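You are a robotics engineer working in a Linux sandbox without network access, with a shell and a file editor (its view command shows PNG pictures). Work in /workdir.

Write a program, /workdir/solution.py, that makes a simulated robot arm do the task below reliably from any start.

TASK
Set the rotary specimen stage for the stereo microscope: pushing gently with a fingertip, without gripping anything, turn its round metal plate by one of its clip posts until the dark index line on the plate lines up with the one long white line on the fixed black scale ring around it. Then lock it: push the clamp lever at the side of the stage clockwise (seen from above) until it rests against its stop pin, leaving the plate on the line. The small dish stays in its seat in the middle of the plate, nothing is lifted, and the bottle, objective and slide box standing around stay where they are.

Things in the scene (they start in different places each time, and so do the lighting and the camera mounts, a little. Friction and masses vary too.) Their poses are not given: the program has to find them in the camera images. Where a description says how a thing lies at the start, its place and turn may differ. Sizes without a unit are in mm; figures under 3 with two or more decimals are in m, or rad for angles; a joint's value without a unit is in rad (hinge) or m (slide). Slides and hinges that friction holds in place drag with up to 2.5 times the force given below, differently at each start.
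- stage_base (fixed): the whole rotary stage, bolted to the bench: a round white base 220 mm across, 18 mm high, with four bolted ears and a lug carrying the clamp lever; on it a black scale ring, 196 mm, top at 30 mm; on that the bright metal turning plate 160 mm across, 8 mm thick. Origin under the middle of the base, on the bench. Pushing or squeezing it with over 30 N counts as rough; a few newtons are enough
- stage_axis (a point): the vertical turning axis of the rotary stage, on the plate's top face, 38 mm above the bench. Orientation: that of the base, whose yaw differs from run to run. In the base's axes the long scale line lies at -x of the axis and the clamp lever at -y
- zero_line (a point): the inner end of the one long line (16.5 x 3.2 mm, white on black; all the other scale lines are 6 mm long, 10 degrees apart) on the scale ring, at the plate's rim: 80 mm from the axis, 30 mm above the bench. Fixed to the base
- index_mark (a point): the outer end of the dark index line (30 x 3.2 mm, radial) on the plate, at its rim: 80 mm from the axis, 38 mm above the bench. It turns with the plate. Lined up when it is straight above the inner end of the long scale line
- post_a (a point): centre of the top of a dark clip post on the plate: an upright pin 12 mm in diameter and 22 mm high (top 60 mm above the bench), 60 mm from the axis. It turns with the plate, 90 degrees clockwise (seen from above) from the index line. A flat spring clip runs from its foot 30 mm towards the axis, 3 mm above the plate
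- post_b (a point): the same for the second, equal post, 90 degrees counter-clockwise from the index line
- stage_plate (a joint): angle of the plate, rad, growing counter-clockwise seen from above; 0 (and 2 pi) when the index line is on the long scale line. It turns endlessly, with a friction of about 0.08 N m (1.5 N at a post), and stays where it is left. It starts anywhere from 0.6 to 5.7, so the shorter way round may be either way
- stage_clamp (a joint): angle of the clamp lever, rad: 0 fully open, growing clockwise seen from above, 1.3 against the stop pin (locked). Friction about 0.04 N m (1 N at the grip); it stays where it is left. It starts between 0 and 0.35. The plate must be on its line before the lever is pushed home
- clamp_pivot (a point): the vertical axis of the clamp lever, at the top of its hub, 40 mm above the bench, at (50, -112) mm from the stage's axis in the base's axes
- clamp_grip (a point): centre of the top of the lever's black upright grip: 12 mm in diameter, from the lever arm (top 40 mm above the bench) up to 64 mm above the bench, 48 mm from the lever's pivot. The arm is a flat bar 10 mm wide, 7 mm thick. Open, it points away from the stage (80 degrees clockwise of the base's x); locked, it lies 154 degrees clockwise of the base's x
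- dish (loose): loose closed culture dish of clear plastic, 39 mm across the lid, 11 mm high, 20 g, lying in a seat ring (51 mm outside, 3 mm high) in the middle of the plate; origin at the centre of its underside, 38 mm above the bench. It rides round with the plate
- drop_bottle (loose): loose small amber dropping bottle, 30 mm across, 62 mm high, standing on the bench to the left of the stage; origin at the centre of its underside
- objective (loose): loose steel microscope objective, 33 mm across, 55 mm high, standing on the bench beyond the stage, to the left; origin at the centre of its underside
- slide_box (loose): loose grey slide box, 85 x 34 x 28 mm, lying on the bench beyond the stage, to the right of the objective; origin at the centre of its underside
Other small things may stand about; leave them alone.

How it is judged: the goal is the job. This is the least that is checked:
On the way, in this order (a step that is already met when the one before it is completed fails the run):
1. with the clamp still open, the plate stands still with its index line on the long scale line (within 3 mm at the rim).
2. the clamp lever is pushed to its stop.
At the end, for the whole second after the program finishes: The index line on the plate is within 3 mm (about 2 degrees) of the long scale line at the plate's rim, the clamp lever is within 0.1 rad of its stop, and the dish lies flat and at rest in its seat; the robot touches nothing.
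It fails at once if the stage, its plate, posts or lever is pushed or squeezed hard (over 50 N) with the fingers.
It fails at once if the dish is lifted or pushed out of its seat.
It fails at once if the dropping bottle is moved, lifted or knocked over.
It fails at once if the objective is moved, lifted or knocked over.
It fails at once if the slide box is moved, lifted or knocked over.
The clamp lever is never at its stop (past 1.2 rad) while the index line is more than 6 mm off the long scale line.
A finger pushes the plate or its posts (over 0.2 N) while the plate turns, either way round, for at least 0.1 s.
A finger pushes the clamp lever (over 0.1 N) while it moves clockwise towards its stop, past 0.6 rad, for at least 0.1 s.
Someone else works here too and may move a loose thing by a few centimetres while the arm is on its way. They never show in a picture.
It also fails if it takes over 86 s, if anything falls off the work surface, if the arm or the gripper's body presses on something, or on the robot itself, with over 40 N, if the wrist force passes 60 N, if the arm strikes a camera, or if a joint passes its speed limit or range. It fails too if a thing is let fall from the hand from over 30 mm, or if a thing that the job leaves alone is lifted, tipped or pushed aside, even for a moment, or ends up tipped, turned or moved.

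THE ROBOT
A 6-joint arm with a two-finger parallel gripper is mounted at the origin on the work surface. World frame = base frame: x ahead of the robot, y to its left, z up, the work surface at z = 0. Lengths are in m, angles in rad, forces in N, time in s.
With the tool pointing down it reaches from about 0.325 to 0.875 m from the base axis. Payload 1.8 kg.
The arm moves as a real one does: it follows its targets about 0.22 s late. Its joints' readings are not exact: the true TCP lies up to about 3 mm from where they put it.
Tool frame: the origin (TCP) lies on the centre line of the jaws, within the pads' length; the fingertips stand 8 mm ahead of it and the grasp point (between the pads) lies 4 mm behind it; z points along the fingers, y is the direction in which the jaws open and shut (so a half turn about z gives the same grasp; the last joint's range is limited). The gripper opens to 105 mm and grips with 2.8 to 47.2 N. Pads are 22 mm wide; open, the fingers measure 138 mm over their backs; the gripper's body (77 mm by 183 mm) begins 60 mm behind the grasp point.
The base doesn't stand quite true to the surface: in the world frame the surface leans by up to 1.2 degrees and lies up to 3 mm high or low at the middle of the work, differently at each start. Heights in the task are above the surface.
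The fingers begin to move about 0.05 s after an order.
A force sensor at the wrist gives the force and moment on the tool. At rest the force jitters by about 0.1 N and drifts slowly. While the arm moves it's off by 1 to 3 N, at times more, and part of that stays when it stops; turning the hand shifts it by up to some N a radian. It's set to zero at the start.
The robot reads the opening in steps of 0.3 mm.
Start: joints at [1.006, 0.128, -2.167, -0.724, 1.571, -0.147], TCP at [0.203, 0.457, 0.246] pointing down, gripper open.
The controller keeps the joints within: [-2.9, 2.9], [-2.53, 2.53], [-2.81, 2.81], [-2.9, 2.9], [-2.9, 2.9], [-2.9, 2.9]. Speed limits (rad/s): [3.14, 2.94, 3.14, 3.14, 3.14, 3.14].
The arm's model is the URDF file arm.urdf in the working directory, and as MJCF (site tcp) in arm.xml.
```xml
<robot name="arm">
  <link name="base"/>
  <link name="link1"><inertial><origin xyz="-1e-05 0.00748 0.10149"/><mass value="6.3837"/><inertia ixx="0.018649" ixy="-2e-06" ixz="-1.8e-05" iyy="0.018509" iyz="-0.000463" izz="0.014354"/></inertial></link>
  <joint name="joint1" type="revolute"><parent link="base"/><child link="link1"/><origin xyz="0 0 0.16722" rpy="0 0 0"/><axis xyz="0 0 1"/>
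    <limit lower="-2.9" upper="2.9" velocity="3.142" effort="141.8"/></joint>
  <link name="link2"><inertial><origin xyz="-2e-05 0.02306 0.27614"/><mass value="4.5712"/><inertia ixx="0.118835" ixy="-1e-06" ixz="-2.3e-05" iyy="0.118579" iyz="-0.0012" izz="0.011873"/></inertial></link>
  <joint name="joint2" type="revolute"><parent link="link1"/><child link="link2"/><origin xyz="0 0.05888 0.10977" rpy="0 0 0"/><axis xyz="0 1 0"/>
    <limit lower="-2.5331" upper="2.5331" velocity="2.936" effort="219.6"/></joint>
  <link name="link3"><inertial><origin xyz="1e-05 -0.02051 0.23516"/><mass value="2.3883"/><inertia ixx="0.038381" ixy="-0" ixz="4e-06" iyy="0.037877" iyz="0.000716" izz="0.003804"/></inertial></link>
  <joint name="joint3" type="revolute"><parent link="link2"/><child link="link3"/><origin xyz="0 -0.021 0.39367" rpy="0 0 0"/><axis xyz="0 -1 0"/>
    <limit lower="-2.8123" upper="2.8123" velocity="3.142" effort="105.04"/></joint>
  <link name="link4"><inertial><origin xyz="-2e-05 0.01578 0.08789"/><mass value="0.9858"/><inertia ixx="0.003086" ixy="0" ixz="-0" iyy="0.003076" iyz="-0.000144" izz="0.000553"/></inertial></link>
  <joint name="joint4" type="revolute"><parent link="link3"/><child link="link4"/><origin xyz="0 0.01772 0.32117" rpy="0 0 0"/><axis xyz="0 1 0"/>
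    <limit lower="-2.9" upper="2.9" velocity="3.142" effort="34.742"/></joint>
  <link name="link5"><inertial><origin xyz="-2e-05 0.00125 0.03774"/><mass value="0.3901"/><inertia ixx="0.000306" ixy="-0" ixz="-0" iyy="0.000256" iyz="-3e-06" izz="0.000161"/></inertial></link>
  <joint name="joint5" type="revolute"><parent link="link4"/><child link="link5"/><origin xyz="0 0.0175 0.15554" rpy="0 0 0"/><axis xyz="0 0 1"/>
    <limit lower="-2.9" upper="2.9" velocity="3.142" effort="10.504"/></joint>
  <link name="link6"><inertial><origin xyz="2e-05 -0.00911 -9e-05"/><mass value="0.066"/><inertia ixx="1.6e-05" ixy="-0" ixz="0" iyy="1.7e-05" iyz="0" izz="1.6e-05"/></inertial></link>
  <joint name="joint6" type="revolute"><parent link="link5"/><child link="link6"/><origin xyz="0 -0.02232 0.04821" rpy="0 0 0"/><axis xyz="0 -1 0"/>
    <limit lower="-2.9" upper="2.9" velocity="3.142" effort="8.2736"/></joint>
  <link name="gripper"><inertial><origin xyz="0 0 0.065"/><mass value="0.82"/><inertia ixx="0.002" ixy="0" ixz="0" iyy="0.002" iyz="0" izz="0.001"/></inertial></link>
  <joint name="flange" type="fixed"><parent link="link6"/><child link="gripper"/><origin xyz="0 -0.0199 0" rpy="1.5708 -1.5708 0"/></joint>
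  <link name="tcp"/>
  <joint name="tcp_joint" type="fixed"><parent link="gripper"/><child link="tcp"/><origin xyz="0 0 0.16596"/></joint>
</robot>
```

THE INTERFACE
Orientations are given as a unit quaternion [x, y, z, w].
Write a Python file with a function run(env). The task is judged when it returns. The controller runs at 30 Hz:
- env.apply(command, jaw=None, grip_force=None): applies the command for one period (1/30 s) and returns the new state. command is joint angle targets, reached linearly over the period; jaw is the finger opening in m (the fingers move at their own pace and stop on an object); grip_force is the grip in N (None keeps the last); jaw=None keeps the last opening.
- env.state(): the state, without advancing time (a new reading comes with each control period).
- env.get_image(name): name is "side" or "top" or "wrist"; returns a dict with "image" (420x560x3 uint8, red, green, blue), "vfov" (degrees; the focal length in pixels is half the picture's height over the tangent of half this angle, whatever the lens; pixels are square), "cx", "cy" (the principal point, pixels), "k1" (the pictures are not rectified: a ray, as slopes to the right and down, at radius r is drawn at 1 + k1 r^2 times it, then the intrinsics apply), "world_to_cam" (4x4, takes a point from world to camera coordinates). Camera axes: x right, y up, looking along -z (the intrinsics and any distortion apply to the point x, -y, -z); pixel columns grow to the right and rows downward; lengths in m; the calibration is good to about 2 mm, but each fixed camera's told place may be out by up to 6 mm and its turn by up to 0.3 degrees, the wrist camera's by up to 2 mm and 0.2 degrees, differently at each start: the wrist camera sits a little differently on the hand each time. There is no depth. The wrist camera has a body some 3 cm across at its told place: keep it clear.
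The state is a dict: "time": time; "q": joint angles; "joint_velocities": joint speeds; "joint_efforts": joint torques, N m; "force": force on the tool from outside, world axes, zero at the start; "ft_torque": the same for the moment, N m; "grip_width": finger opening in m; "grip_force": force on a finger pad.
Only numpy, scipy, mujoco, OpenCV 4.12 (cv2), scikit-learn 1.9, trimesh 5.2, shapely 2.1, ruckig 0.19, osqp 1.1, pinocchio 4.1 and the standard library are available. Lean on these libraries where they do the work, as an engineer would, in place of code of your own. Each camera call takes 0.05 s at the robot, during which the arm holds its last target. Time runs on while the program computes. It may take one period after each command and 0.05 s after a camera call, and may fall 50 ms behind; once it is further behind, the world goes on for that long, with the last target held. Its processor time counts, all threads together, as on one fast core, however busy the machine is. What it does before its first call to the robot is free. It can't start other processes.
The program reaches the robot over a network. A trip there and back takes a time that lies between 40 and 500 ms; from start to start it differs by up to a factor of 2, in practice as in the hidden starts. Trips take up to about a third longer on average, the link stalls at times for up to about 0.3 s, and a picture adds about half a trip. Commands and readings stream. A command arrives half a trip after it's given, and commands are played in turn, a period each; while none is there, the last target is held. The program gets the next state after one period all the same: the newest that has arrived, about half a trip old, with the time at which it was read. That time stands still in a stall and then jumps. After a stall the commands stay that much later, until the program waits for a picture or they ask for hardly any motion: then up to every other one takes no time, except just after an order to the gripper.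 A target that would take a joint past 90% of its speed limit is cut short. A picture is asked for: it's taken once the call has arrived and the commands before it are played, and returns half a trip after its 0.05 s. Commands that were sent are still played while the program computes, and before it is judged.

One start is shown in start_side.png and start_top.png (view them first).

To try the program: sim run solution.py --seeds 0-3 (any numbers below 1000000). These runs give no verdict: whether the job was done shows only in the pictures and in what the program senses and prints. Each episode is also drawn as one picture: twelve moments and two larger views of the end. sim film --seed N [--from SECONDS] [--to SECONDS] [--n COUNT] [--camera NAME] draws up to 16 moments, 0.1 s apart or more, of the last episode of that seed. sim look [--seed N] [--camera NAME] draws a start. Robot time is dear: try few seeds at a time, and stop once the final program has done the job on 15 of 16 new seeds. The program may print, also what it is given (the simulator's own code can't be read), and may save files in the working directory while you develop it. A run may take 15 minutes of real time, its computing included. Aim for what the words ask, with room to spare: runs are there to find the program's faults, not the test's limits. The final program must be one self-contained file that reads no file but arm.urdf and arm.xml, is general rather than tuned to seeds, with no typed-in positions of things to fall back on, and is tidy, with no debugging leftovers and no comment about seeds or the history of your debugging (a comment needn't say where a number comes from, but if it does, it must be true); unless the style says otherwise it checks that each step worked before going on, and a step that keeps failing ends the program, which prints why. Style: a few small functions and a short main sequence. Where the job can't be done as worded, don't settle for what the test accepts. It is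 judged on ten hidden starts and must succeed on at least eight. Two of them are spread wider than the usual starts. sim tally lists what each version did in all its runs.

View /workdir/start_side.png

View /workdir/start_top.png

```bash
cd /workdir; ls -la; cat arm.xml; sim --help; nproc
```

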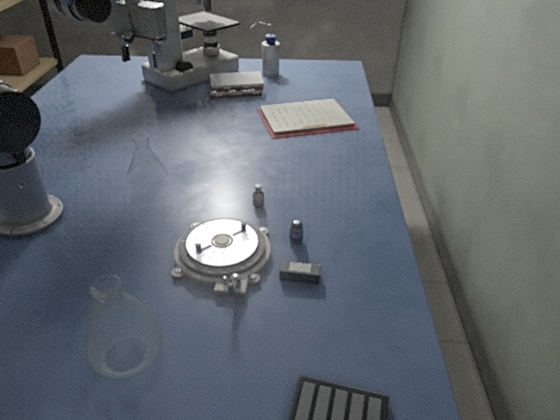

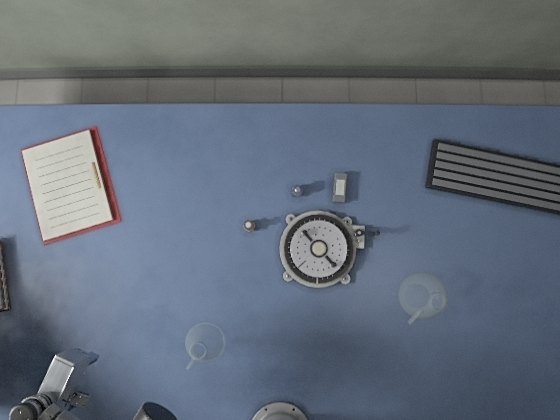

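```text
total 628
drwxr-xr-x  3 agent agent   4096 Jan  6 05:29 .
drwxr-xr-x 23 root  root    4096 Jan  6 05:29 ..
-rw-r--r--  1 agent agent   3051 Jan  1  1970 arm.urdf
-rw-r--r--  1 agent agent   2089 Jan  1  1970 arm.xml
drwxr-xr-x  2 agent agent   4096 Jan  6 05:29 pics
-rw-r--r--  1 agent agent 336218 Jan  1  1970 start_side.png
-rw-r--r--  1 agent agent 281391 Jan  1  1970 start_top.png
<mujoco model="arm">
  <compiler angle="radian" eulerseq="XYZ"/>
  <worldbody>
    <body name="link1" pos="0 0 0.16722" euler="0 0 0">
      <joint name="joint1" axis="0 0 1" range="-2.9 2.9" armature="4.06"/>
      <inertial pos="-1e-05 0.00748 0.10149" mass="6.3837" fullinertia="0.018649 0.018509 0.014354 -2e-06 -1.8e-05 -0.000463"/>
      <body name="link2" pos="0 0.05888 0.10977" euler="0 0 0">
        <joint name="joint2" axis="0 1 0" range="-2.5331 2.5331" armature="10.9"/>
        <inertial pos="-2e-05 0.02306 0.27614" mass="4.5712" fullinertia="0.118835 0.118579 0.011873 -1e-06 -2.3e-05 -0.0012"/>
        <body name="link3" pos="0 -0.021 0.39367" euler="0 0 0">
          <joint name="joint3" axis="0 -1 0" range="-2.8123 2.8123" armature="1.44"/>
          <inertial pos="1e-05 -0.02051 0.23516" mass="2.3883" fullinertia="0.038381 0.037877 0.003804 -0 4e-06 0.000716"/>
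          <body name="link4" pos="0 0.01772 0.32117" euler="0 0 0">
            <joint name="joint4" axis="0 1 0" range="-2.9 2.9" armature="0.226"/>
            <inertial pos="-2e-05 0.01578 0.08789" mass="0.9858" fullinertia="0.003086 0.003076 0.000553 0 -0 -0.000144"/>
            <body name="link5" pos="0 0.0175 0.15554" euler="0 0 0">
              <joint name="joint5" axis="0 0 1" range="-2.9 2.9" armature="0.0666"/>
              <inertial pos="-2e-05 0.00125 0.03774" mass="0.3901" fullinertia="0.000306 0.000256 0.000161 -0 -0 -3e-06"/>
              <body name="link6" pos="0 -0.02232 0.04821" euler="0 0 0">
                <joint name="joint6" axis="0 -1 0" range="-2.9 2.9" armature="0.0197"/>
                <inertial pos="2e-05 -0.00911 -9e-05" mass="0.066" fullinertia="1.6e-05 1.7e-05 1.6e-05 -0 0 0"/>
                <body name="gripper" pos="0 -0.0199 0" euler="1.5708 -1.5708 0">
                  <inertial pos="0 0 0.065" mass="0.82" diaginertia="0.002 0.002 0.001"/>
                  <site name="tcp" pos="0 0 0.16596"/>
                </body>
              </body>
            </body>
          </body>
        </body>
      </body>
    </body>
  </worldbody>
</mujoco>usage: sim [-h] {run,look,film,tally} ...

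positional arguments:
  {run,look,film,tally}

options:
  -h, --help            show this help message and exit
4
```

```bash
cd /workdir; sim run --help; sim look --help; sim film --help; ls pics; for s in 1 2 3 4 5 6; do sim look --seed $s --camera top; done; sim look --seed 1 --camera wrist; ls pics
```

```text
usage: sim run [-h] [--seeds SEEDS] [--film] program

positional arguments:
  program

options:
  -h, --help     show this help message and exit
  --seeds SEEDS
  --film
usage: sim look [-h] [--seed SEED] [--camera CAMERA]

options:
  -h, --help       show this help message and exit
  --seed SEED
  --camera CAMERA
usage: sim film [-h] [--seed SEED] [--from START] [--to STOP] [--n N]
                [--camera CAMERA]

options:
  -h, --help       show this help message and exit
  --seed SEED
  --from START
  --to STOP
  --n N
  --camera CAMERA
picture: /workdir/pics/look_1.png
picture: /workdir/pics/look_2.png
picture: /workdir/pics/look_3.png
picture: /workdir/pics/look_4.png
picture: /workdir/pics/look_5.png
picture: /workdir/pics/look_6.png
picture: /workdir/pics/look_7.png
look_1.png
look_2.png
look_3.png
look_4.png
look_5.png
look_6.png
look_7.png
```

```bash
cd /workdir; python -c "
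import cv2,numpy as np
im=[cv2.imread(f'pics/look_{i}.png') for i in range(1,8)]
print([i.shape for i in im])
cv2.imwrite('m.png',np.vstack([np.hstack(im[:3]),np.hstack(im[3:6])]))"
```

View /workdir/m.png

View /workdir/pics/look_7.png

```text
[(420, 560, 3), (420, 560, 3), (420, 560, 3), (420, 560, 3), (420, 560, 3), (420, 560, 3), (420, 560, 3)]
```

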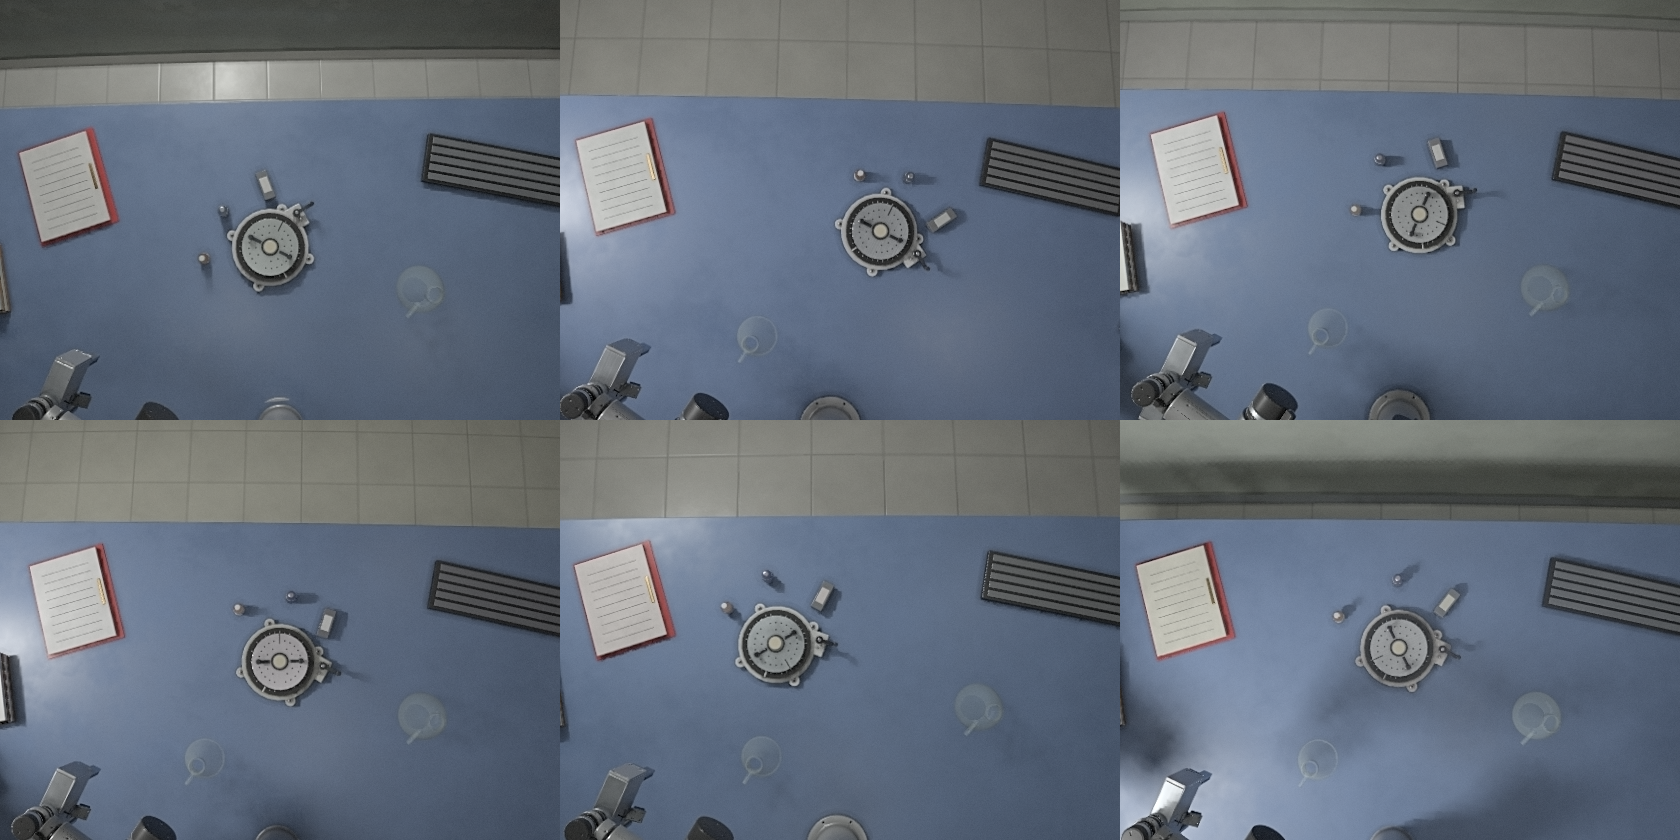

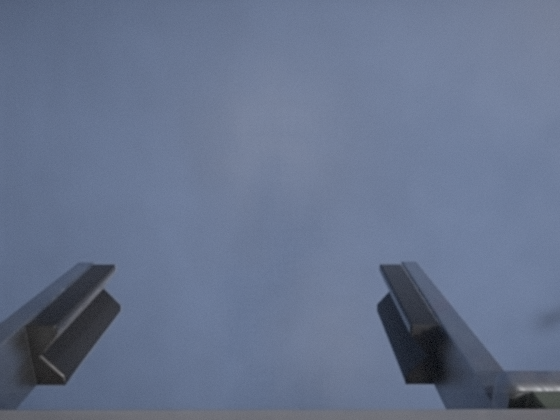

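```bash
cd /workdir; mkdir -p d; cat > probe0.py <<'E'
import numpy as np, mujoco, pickle
def run(env):
    np.set_printoptions(precision=4,suppress=True)
    m=mujoco.MjModel.from_xml_path('arm.xml'); d=mujoco.MjData(m)
    s=env.state(); print(s)
    d.qpos[:]=s['q']; mujoco.mj_kinematics(m,d)
    T=np.eye(4);T[:3,:3]=d.site_xmat[0].reshape(3,3);T[:3,3]=d.site_xpos[0];print(T)
    out={}
    for n in ['top','side','wrist']:
        r=env.get_image(n); out[n]=r
        print(n,{k:v for k,v in r.items() if k not in('image','world_to_cam')}); print(np.linalg.inv(r['world_to_cam']), env.state()['time'])
    print(np.linalg.inv(T)@np.linalg.inv(r['world_to_cam']))
    for i in range(45): env.apply(s['q'],jaw=0.0,grip_force=5)
    out['closed']=env.get_image('wrist'); print(env.state())
    pickle.dump(out,open('d/p0.pkl','wb'))
E
sim run probe0.py --seeds 1
```

```text
seed 1: ran (3.45 s)
  peaks (forces smoothed over 0.04 s; joint_speed as a share of its limit): {'wrist_N': 0.01, 'joint_speed': 0.0}
  printed:
    {'time': 0.0, 'q': array([ 1.0063,  0.1288, -2.1679, -0.7237,  1.5708, -0.1467]), 'joint_velocities': array([-0.0002,  0.0002, -0.0008,  0.0006,  0.0009,  0.0008]), 'joint_efforts': array([ -0.2251, -16.356 ,  12.8084,  -3.3489,   0.0459,   0.0585]), 'force': array([0., 0., 0.]), 'ft_torque': array([0.0086, 0.0058, 0.0033]), 'grip_force': 0.0, 'grip_width': 0.1053}
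    [[ 0.4057  0.914  -0.0012  0.2026]
     [ 0.914  -0.4057 -0.0018  0.4565]
     [-0.0021 -0.0003 -1.      0.2456]
     [ 0.      0.      0.      1.    ]]
    top {'vfov': 50.29315093697099, 'cx': 277.70509068029173, 'cy': 204.2788256932568, 'k1': -0.05651266660037066}
    [[-0.0201  0.9941 -0.1067  0.4874]
     [-0.9998 -0.0202  0.0001  0.0034]
     [-0.002   0.1067  0.9943  1.3004]
     [ 0.      0.      0.      1.    ]] 0.125
    side {'vfov': 47.29866687301655, 'cx': 267.6931726458661, 'cy': 209.89744978881455, 'k1': 0.017022321627040836}
    [[ 0.9983  0.0085  0.0569  0.6888]
     [ 0.0413  0.5824 -0.8118 -0.9281]
     [-0.04    0.8128  0.5811  0.7308]
     [ 0.      0.      0.      1.    ]] 0.2833
    wrist {'vfov': 53.66303008826222, 'cx': 289.3328315837093, 'cy': 209.05478330773627, 'k1': 0.0006623458763103617}
    [[ 0.9138  0.3891  0.1164  0.2486]
     [-0.4061  0.8768  0.2574  0.5203]
     [-0.0019 -0.2825  0.9593  0.3918]
     [ 0.      0.      0.      1.    ]] 0.4417
    [[-0.0004  0.9599  0.2805  0.0767]
     [ 1.     -0.0001  0.0016  0.0162]
     [ 0.0016  0.2805 -0.9599 -0.1464]
     [ 0.      0.      0.      1.    ]]
    {'time': 2.1167, 'q': array([ 1.0063,  0.1288, -2.1679, -0.7237,  1.5708, -0.1467]), 'joint_velocities': array([ 0.0006,  0.    ,  0.0007, -0.0013, -0.0004,  0.0004]), 'joint_efforts': array([ -0.2225, -15.1656,  11.9738,  -3.2532,   0.0497,   0.036 ]), 'force': array([-0.0246, -0.0057, -0.0279]), 'ft_torque': array([-0.0054, -0.0024, -0.0035]), 'grip_force': 0.0, 'grip_width': 0.00054}
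seed 1 drawn, picture: /workdir/pics/film_1_1.png
1 run
```

```bash
cd /workdir; cat > probe1.py <<'E'
import numpy as np, mujoco, pickle, cv2
from scipy.spatial.transform import Rotation as Rot
m=mujoco.MjModel.from_xml_path('arm.xml'); d=mujoco.MjData(m)
def fk(q):
    d.qpos[:]=q; mujoco.mj_kinematics(m,d); mujoco.mj_comPos(m,d)
    return d.site_xpos[0].copy(), d.site_xmat[0].reshape(3,3).copy()
def ik(p,yaw,q):
    R=Rot.from_euler('xz',[np.pi,yaw]).as_matrix(); q=q.copy(); J=np.zeros((6,6))
    for i in range(5):
        pp,RR=fk(q); mujoco.mj_jacSite(m,d,J[:3],J[3:],0)
        q+=np.linalg.solve(J,np.r_[p-pp,Rot.from_matrix(R@RR.T).as_rotvec()])
    return q
def proj(c,P):
    X=P@c['world_to_cam'][:3,:3].T+c['world_to_cam'][:3,3]
    s=X[...,:2]*[1,-1]/-X[...,2:]; s=s*(1+c['k1']*(s**2).sum(-1,keepdims=True))
    return s*210/np.tan(np.radians(c['vfov'])/2)+[c['cx'],c['cy']]
def coarse(c):
    xs=np.arange(.2,1,.002); ys=np.arange(-.5,.5,.002)
    X,Y=np.meshgrid(xs,ys,indexing='ij'); uv=proj(c,np.dstack([X,Y,X*0+.032])).astype('f')
    g=cv2.remap(cv2.cvtColor(c['image'],cv2.COLOR_RGB2GRAY),uv,None,cv2.INTER_LINEAR).astype('f')
    r=np.hypot(*np.mgrid[-55:56,-55:56])*2
    t=np.where((r>80)&(r<98),0,1).astype('f'); mask=((r>64)&(r<109)).astype('f')
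    sc=np.nan_to_num(cv2.matchTemplate(g,t,cv2.TM_CCOEFF_NORMED,mask=mask),posinf=0)
    i,j=np.unravel_index(sc.argmax(),sc.shape); print('score',sc.max())
    return np.array([xs[i+55],ys[j+55]])
def run(env):
    np.set_printoptions(precision=4,suppress=True)
    S={'q':env.state()['q']}; out=[]
    def move(p,yaw,T,jaw=None):
        p0,R0=fk(S['q']); y0=np.arctan2(R0[1,0],R0[0,0])
        for t in np.linspace(0,1,int(T*30)):
            s=t**3*(10-15*t+6*t*t); S['q']=ik(p0+(np.array(p)-p0)*s,y0+(yaw-y0)*s,S['q']); env.apply(S['q'],jaw=jaw,grip_force=5)
        for i in range(20): env.apply(S['q'])
    def snap(n='wrist'):
        c=env.get_image(n); c['state']=env.apply(S['q']); c['name']=n; c['cmd']=S['q']; out.append(c); return c
    c=coarse(snap('top')); print(c); snap('side')
    move([c[0]-.03,c[1],.26],0,3); snap()
    move([c[0]-.05,c[1],.22],0,1.2,0.); snap()
    move([c[0],c[1]-.06,.2],1.57,2); snap()
    move([c[0],c[1]-.06,.1],1.57,1.2); snap();snap('side')
    move([c[0],c[1]-.10,.12],-1.2,2.5); snap();snap('side')
    for o in out: print(o['state']['time'],o['state']['q']-o['cmd'],o['state']['force'])
    pickle.dump(out,open('d/p1_%d.pkl'%int(c[0]*1e3+c[1]*1e6),'wb'))
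E
sim run probe1.py --seeds 0-2; ls d
```

```text
seed 0: ran (16.37 s)
  peaks (forces smoothed over 0.04 s; joint_speed as a share of its limit): {'wrist_N': 0.77, 'joint_speed': 0.64}
  printed:
    score 0.8576451
    [ 0.538 -0.09 ]
    0.1583 [ 0.  0. -0. -0. -0.  0.] [-0.1357  0.1181 -0.1673]
    0.3917 [ 0. -0. -0. -0. -0.  0.] [ 0.0498  0.0548 -0.0349]
    4.25 [ 0.0001 -0.0001 -0.     -0.      0.     -0.    ] [ 0.3033 -0.1128 -0.0223]
    6.325 [ 0. -0.  0. -0.  0.  0.] [ 0.4608 -0.526   0.052 ]
    9.1917 [ 0.     -0.     -0.0002 -0.0016  0.     -0.    ] [-0.4915 -0.1619 -0.0105]
    11.25 [ 0.     -0.0002  0.0001  0.      0.     -0.    ] [-0.2732 -0.0041 -0.0653]
    11.4333 [ 0.     -0.0001  0.     -0.      0.     -0.    ] [-0.3027  0.2838 -0.06  ]
    14.8 [-0.      0.0001 -0.0002 -0.0003  0.     -0.    ] [ 0.0265 -0.992  -0.1958]
    14.9917 [-0.      0.     -0.0001 -0.0001  0.     -0.    ] [ 0.3744 -0.8298 -0.1422]
seed 1: ran (16.38 s)
  peaks (forces smoothed over 0.04 s; joint_speed as a share of its limit): {'wrist_N': 0.78, 'joint_speed': 0.64}
  printed:
    score 0.86884314
    [0.504 0.028]
    0.15 [-0. -0. -0.  0. -0. -0.] [ 0.0852 -0.0052  0.0153]
    0.35 [-0. -0. -0. -0.  0. -0.] [-0.0638  0.136   0.2215]
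    4.2083 [ 0.0001 -0.0001 -0.     -0.      0.      0.    ] [-0.3287  0.231  -0.2438]
    6.2917 [-0. -0.  0. -0.  0.  0.] [-0.4048  0.2034  0.1108]
    9.1667 [ 0.     -0.     -0.0002  0.0002  0.     -0.    ] [-0.151   0.0189 -0.0605]
    11.2333 [ 0.     -0.0002  0.0001 -0.      0.     -0.    ] [0.2193 0.1075 0.1425]
    11.425 [ 0.     -0.0001  0.     -0.      0.     -0.    ] [ 0.5204  0.3076 -0.0713]
    14.8 [-0.      0.0001 -0.0002 -0.0003  0.     -0.    ] [-0.6569  0.5751 -0.2276]
    15.0083 [-0.      0.     -0.0001 -0.0001 -0.     -0.    ] [-0.5913  0.3274 -0.1071]
seed 2: ran (17.09 s)
  peaks (forces smoothed over 0.04 s; joint_speed as a share of its limit): {'wrist_N': 0.82, 'joint_speed': 0.64}
  printed:
    score 0.8573387
    [ 0.556 -0.132]
    0.275 [-0.  0. -0. -0.  0.  0.] [-0.2387  0.1063  0.1677]
    0.55 [-0.  0. -0. -0.  0. -0.] [ 0.0026 -0.0668  0.1743]
    4.4833 [ 0.     -0.0001 -0.0001 -0.0001  0.     -0.    ] [-0.1638 -0.0805  0.3197]
    6.6333 [ 0. -0.  0. -0.  0.  0.] [-0.0865 -0.1113 -0.0698]
    9.5833 [ 0.     -0.     -0.0002 -0.0003  0.     -0.    ] [ 0.1037 -0.0799 -0.0738]
    11.7417 [ 0.     -0.0002  0.0001  0.      0.     -0.    ] [-0.127  -0.0524  0.2244]
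    11.975 [ 0. -0.  0.  0.  0. -0.] [ 0.3529 -0.1048  0.2502]
    15.425 [-0.      0.0001 -0.0002 -0.0002  0.     -0.    ] [-0.2269  0.1756 -0.0218]
    15.6833 [-0.      0.     -0.0001 -0.0001  0.     -0.    ] [-0.1646  0.1188  0.0397]
seed 0 drawn, picture: /workdir/pics/film_4_0.png
seed 1 drawn, picture: /workdir/pics/film_4_1.png
seed 2 drawn, picture: /workdir/pics/film_4_2.png
3 run
p0.pkl
p1_-131443.pkl
p1_-89461.pkl
p1_28504.pkl
```

```bash
cd /workdir; python -c "
import cv2,numpy as np,pickle,glob
for k,f in enumerate(['d/p1_-89461.pkl','d/p1_28504.pkl','d/p1_-131443.pkl']):
    o=pickle.load(open(f,'rb')); im=[c['image'][...,::-1] for c in o]
    cv2.imwrite(f'm{k}.png',np.vstack([np.hstack([im[2],im[3],im[4]]),np.hstack([im[5],im[7],im[6]])]))
    if k==0: cv2.imwrite('m.png',cv2.resize(im[3],None,fx=2.5,fy=2.5,interpolation=cv2.INTER_CUBIC))
"
```

View /workdir/m0.png

View /workdir/m1.png

View /workdir/m2.png

View /workdir/m.png

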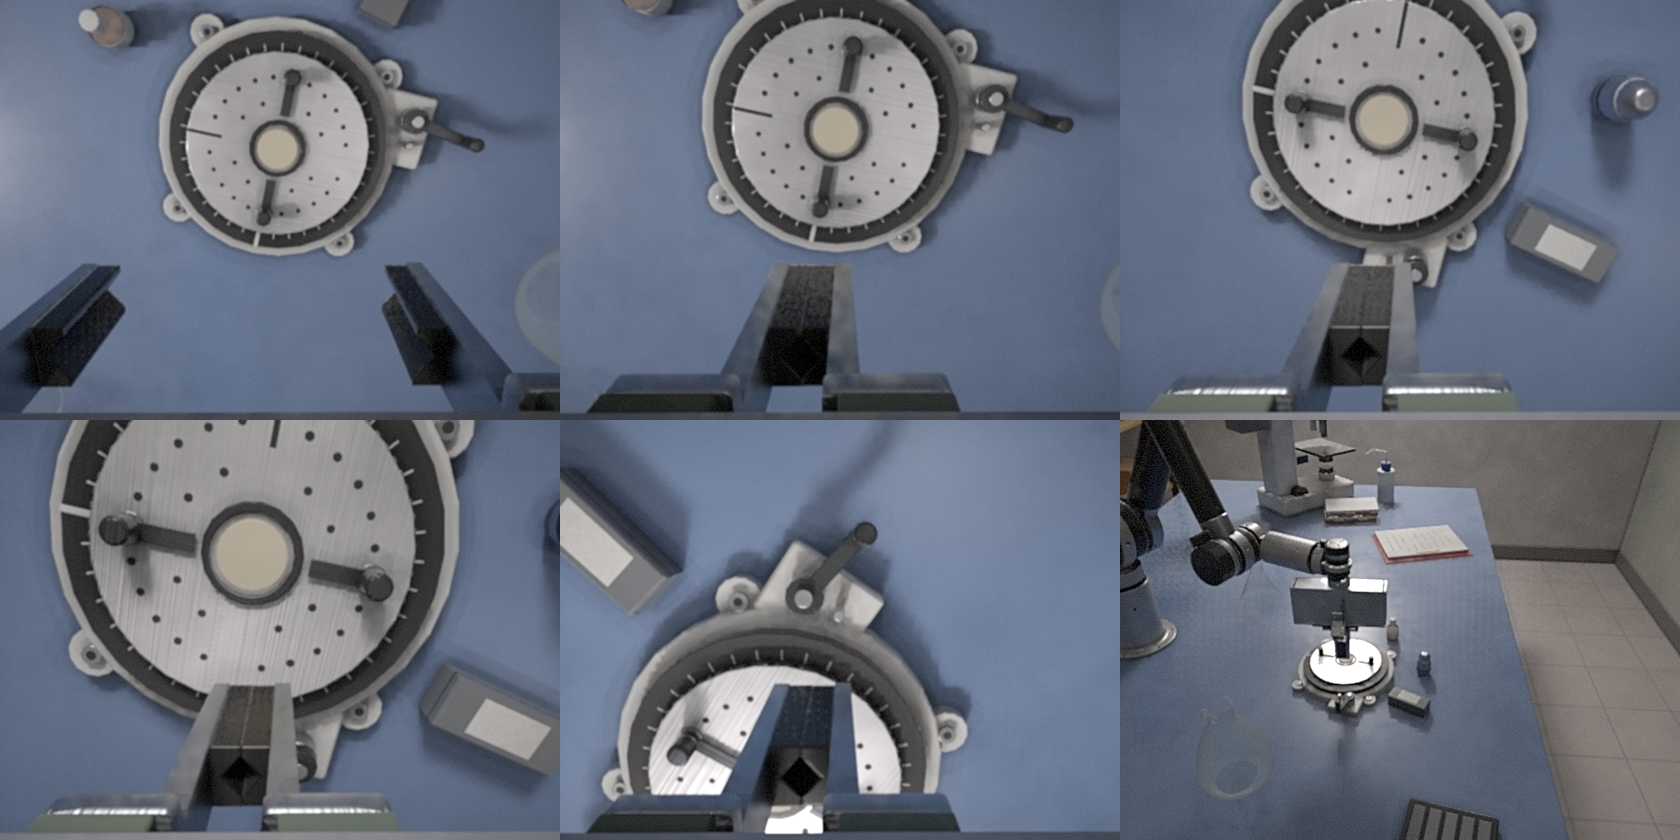

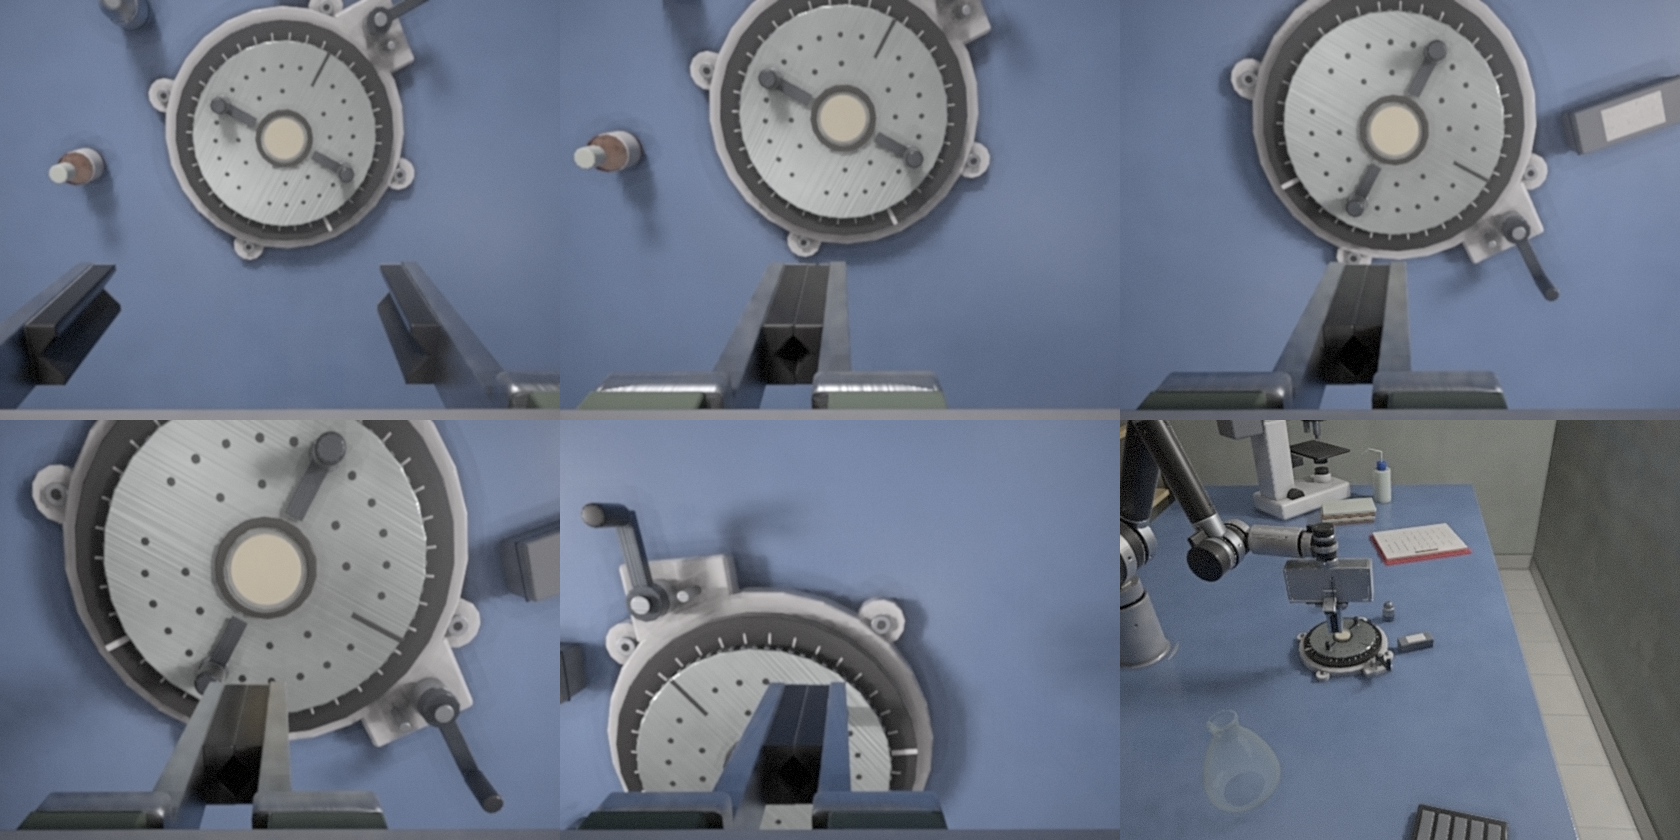

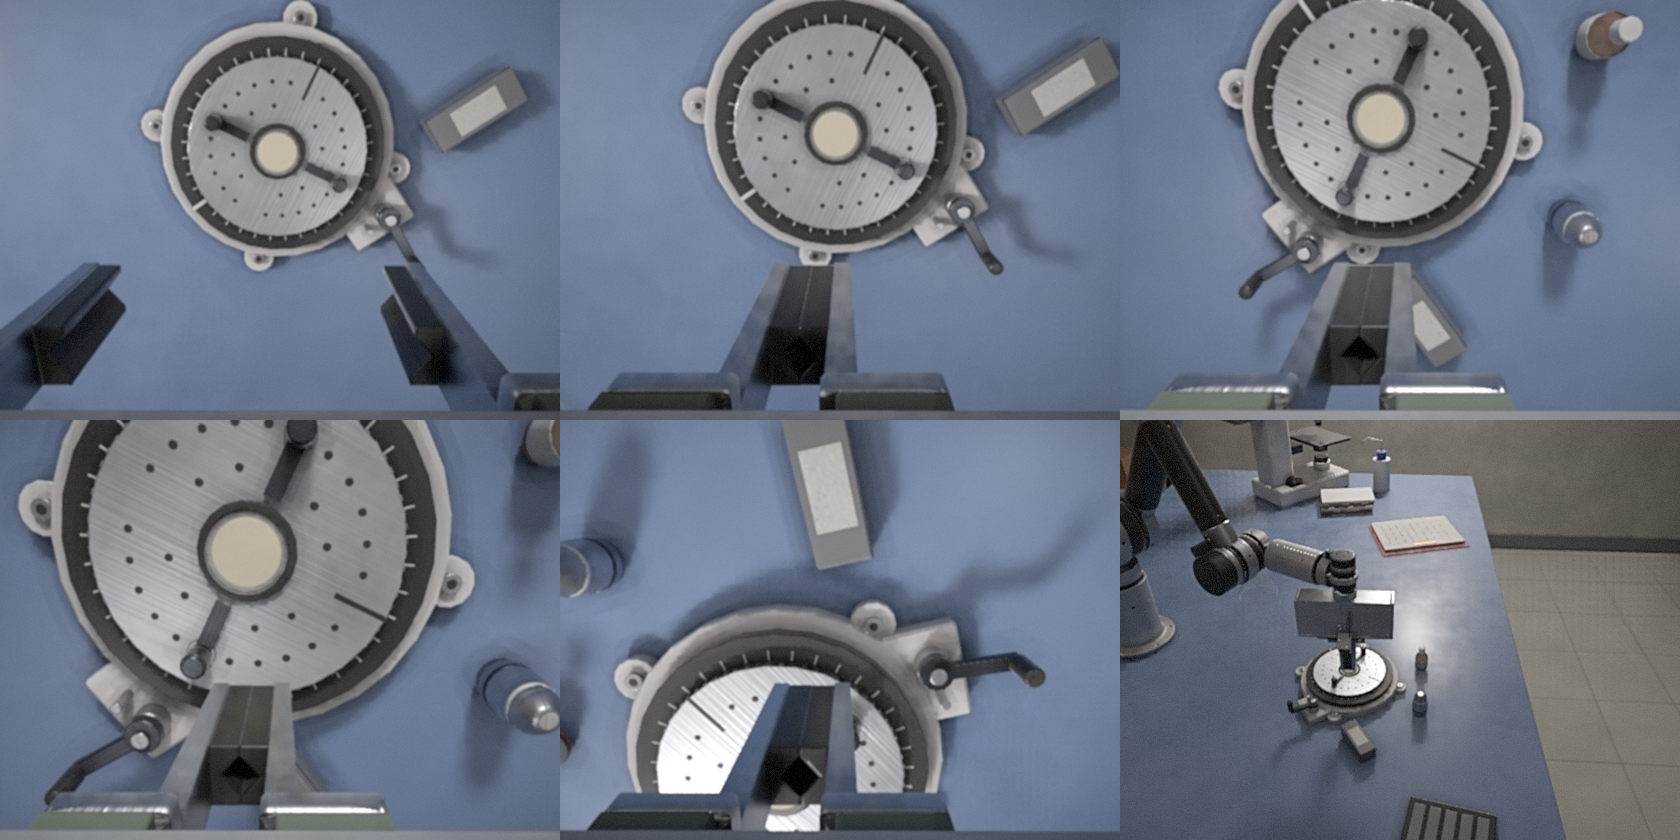

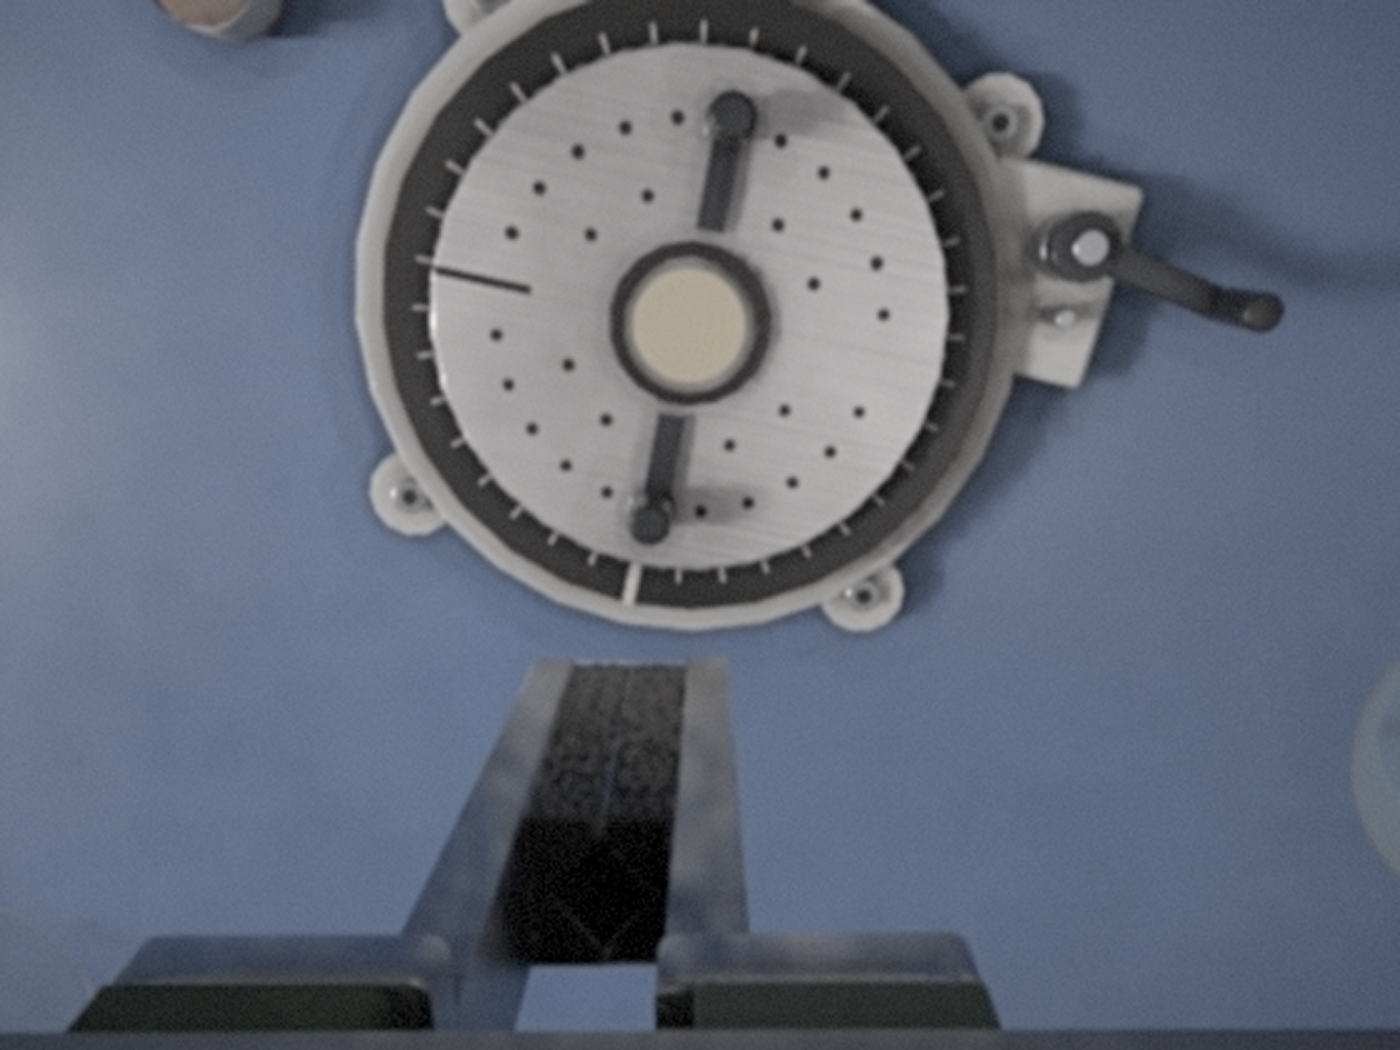

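```bash
cd /workdir; cat > t.py <<'E'
from probe1 import *
from scipy.optimize import least_squares
np.set_printoptions(precision=4,suppress=True)
o=pickle.load(open('d/p1_-89461.pkl','rb'))
for c in o:
    if c['name']=='wrist':
        p,R=fk(c['state']['q']);C=np.linalg.inv(c['world_to_cam']);print(R.T@(C[:3,3]-p))
def tri(a,b): return least_squares(lambda P:np.r_[proj(o[0],P)-a,proj(o[1],P)-b],[.4,0,0]).x
print('flask R base',tri([422,296],[125,345]),'mouth',tri([436,300],[107,285]))
print('flask L base',tri([204,342],[148,172]),'mouth',tri([198,352],[140,135]))
E
python t.py; for s in $(seq 10 21); do sim look --seed $s --camera top; done >/dev/null; python -c "
import cv2,numpy as np
im=[cv2.imread(f'pics/look_{i}.png')[100:,100:500] for i in range(8,20)]
cv2.imwrite('m.png',np.vstack([np.hstack(im[i:i+4]) for i in (0,4,8)]))"
```

View /workdir/m.png

```text
[ 0.0766  0.0161 -0.1465]
[ 0.0767  0.0162 -0.1465]
[ 0.0767  0.0161 -0.1464]
[ 0.0767  0.0162 -0.1466]
[ 0.0766  0.0162 -0.1463]
flask R base [ 0.3891 -0.4012  0.0358] mouth [ 0.3831 -0.3955  0.1726]
flask L base [0.2638 0.194  0.0417] mouth [0.2598 0.1885 0.157 ]
```

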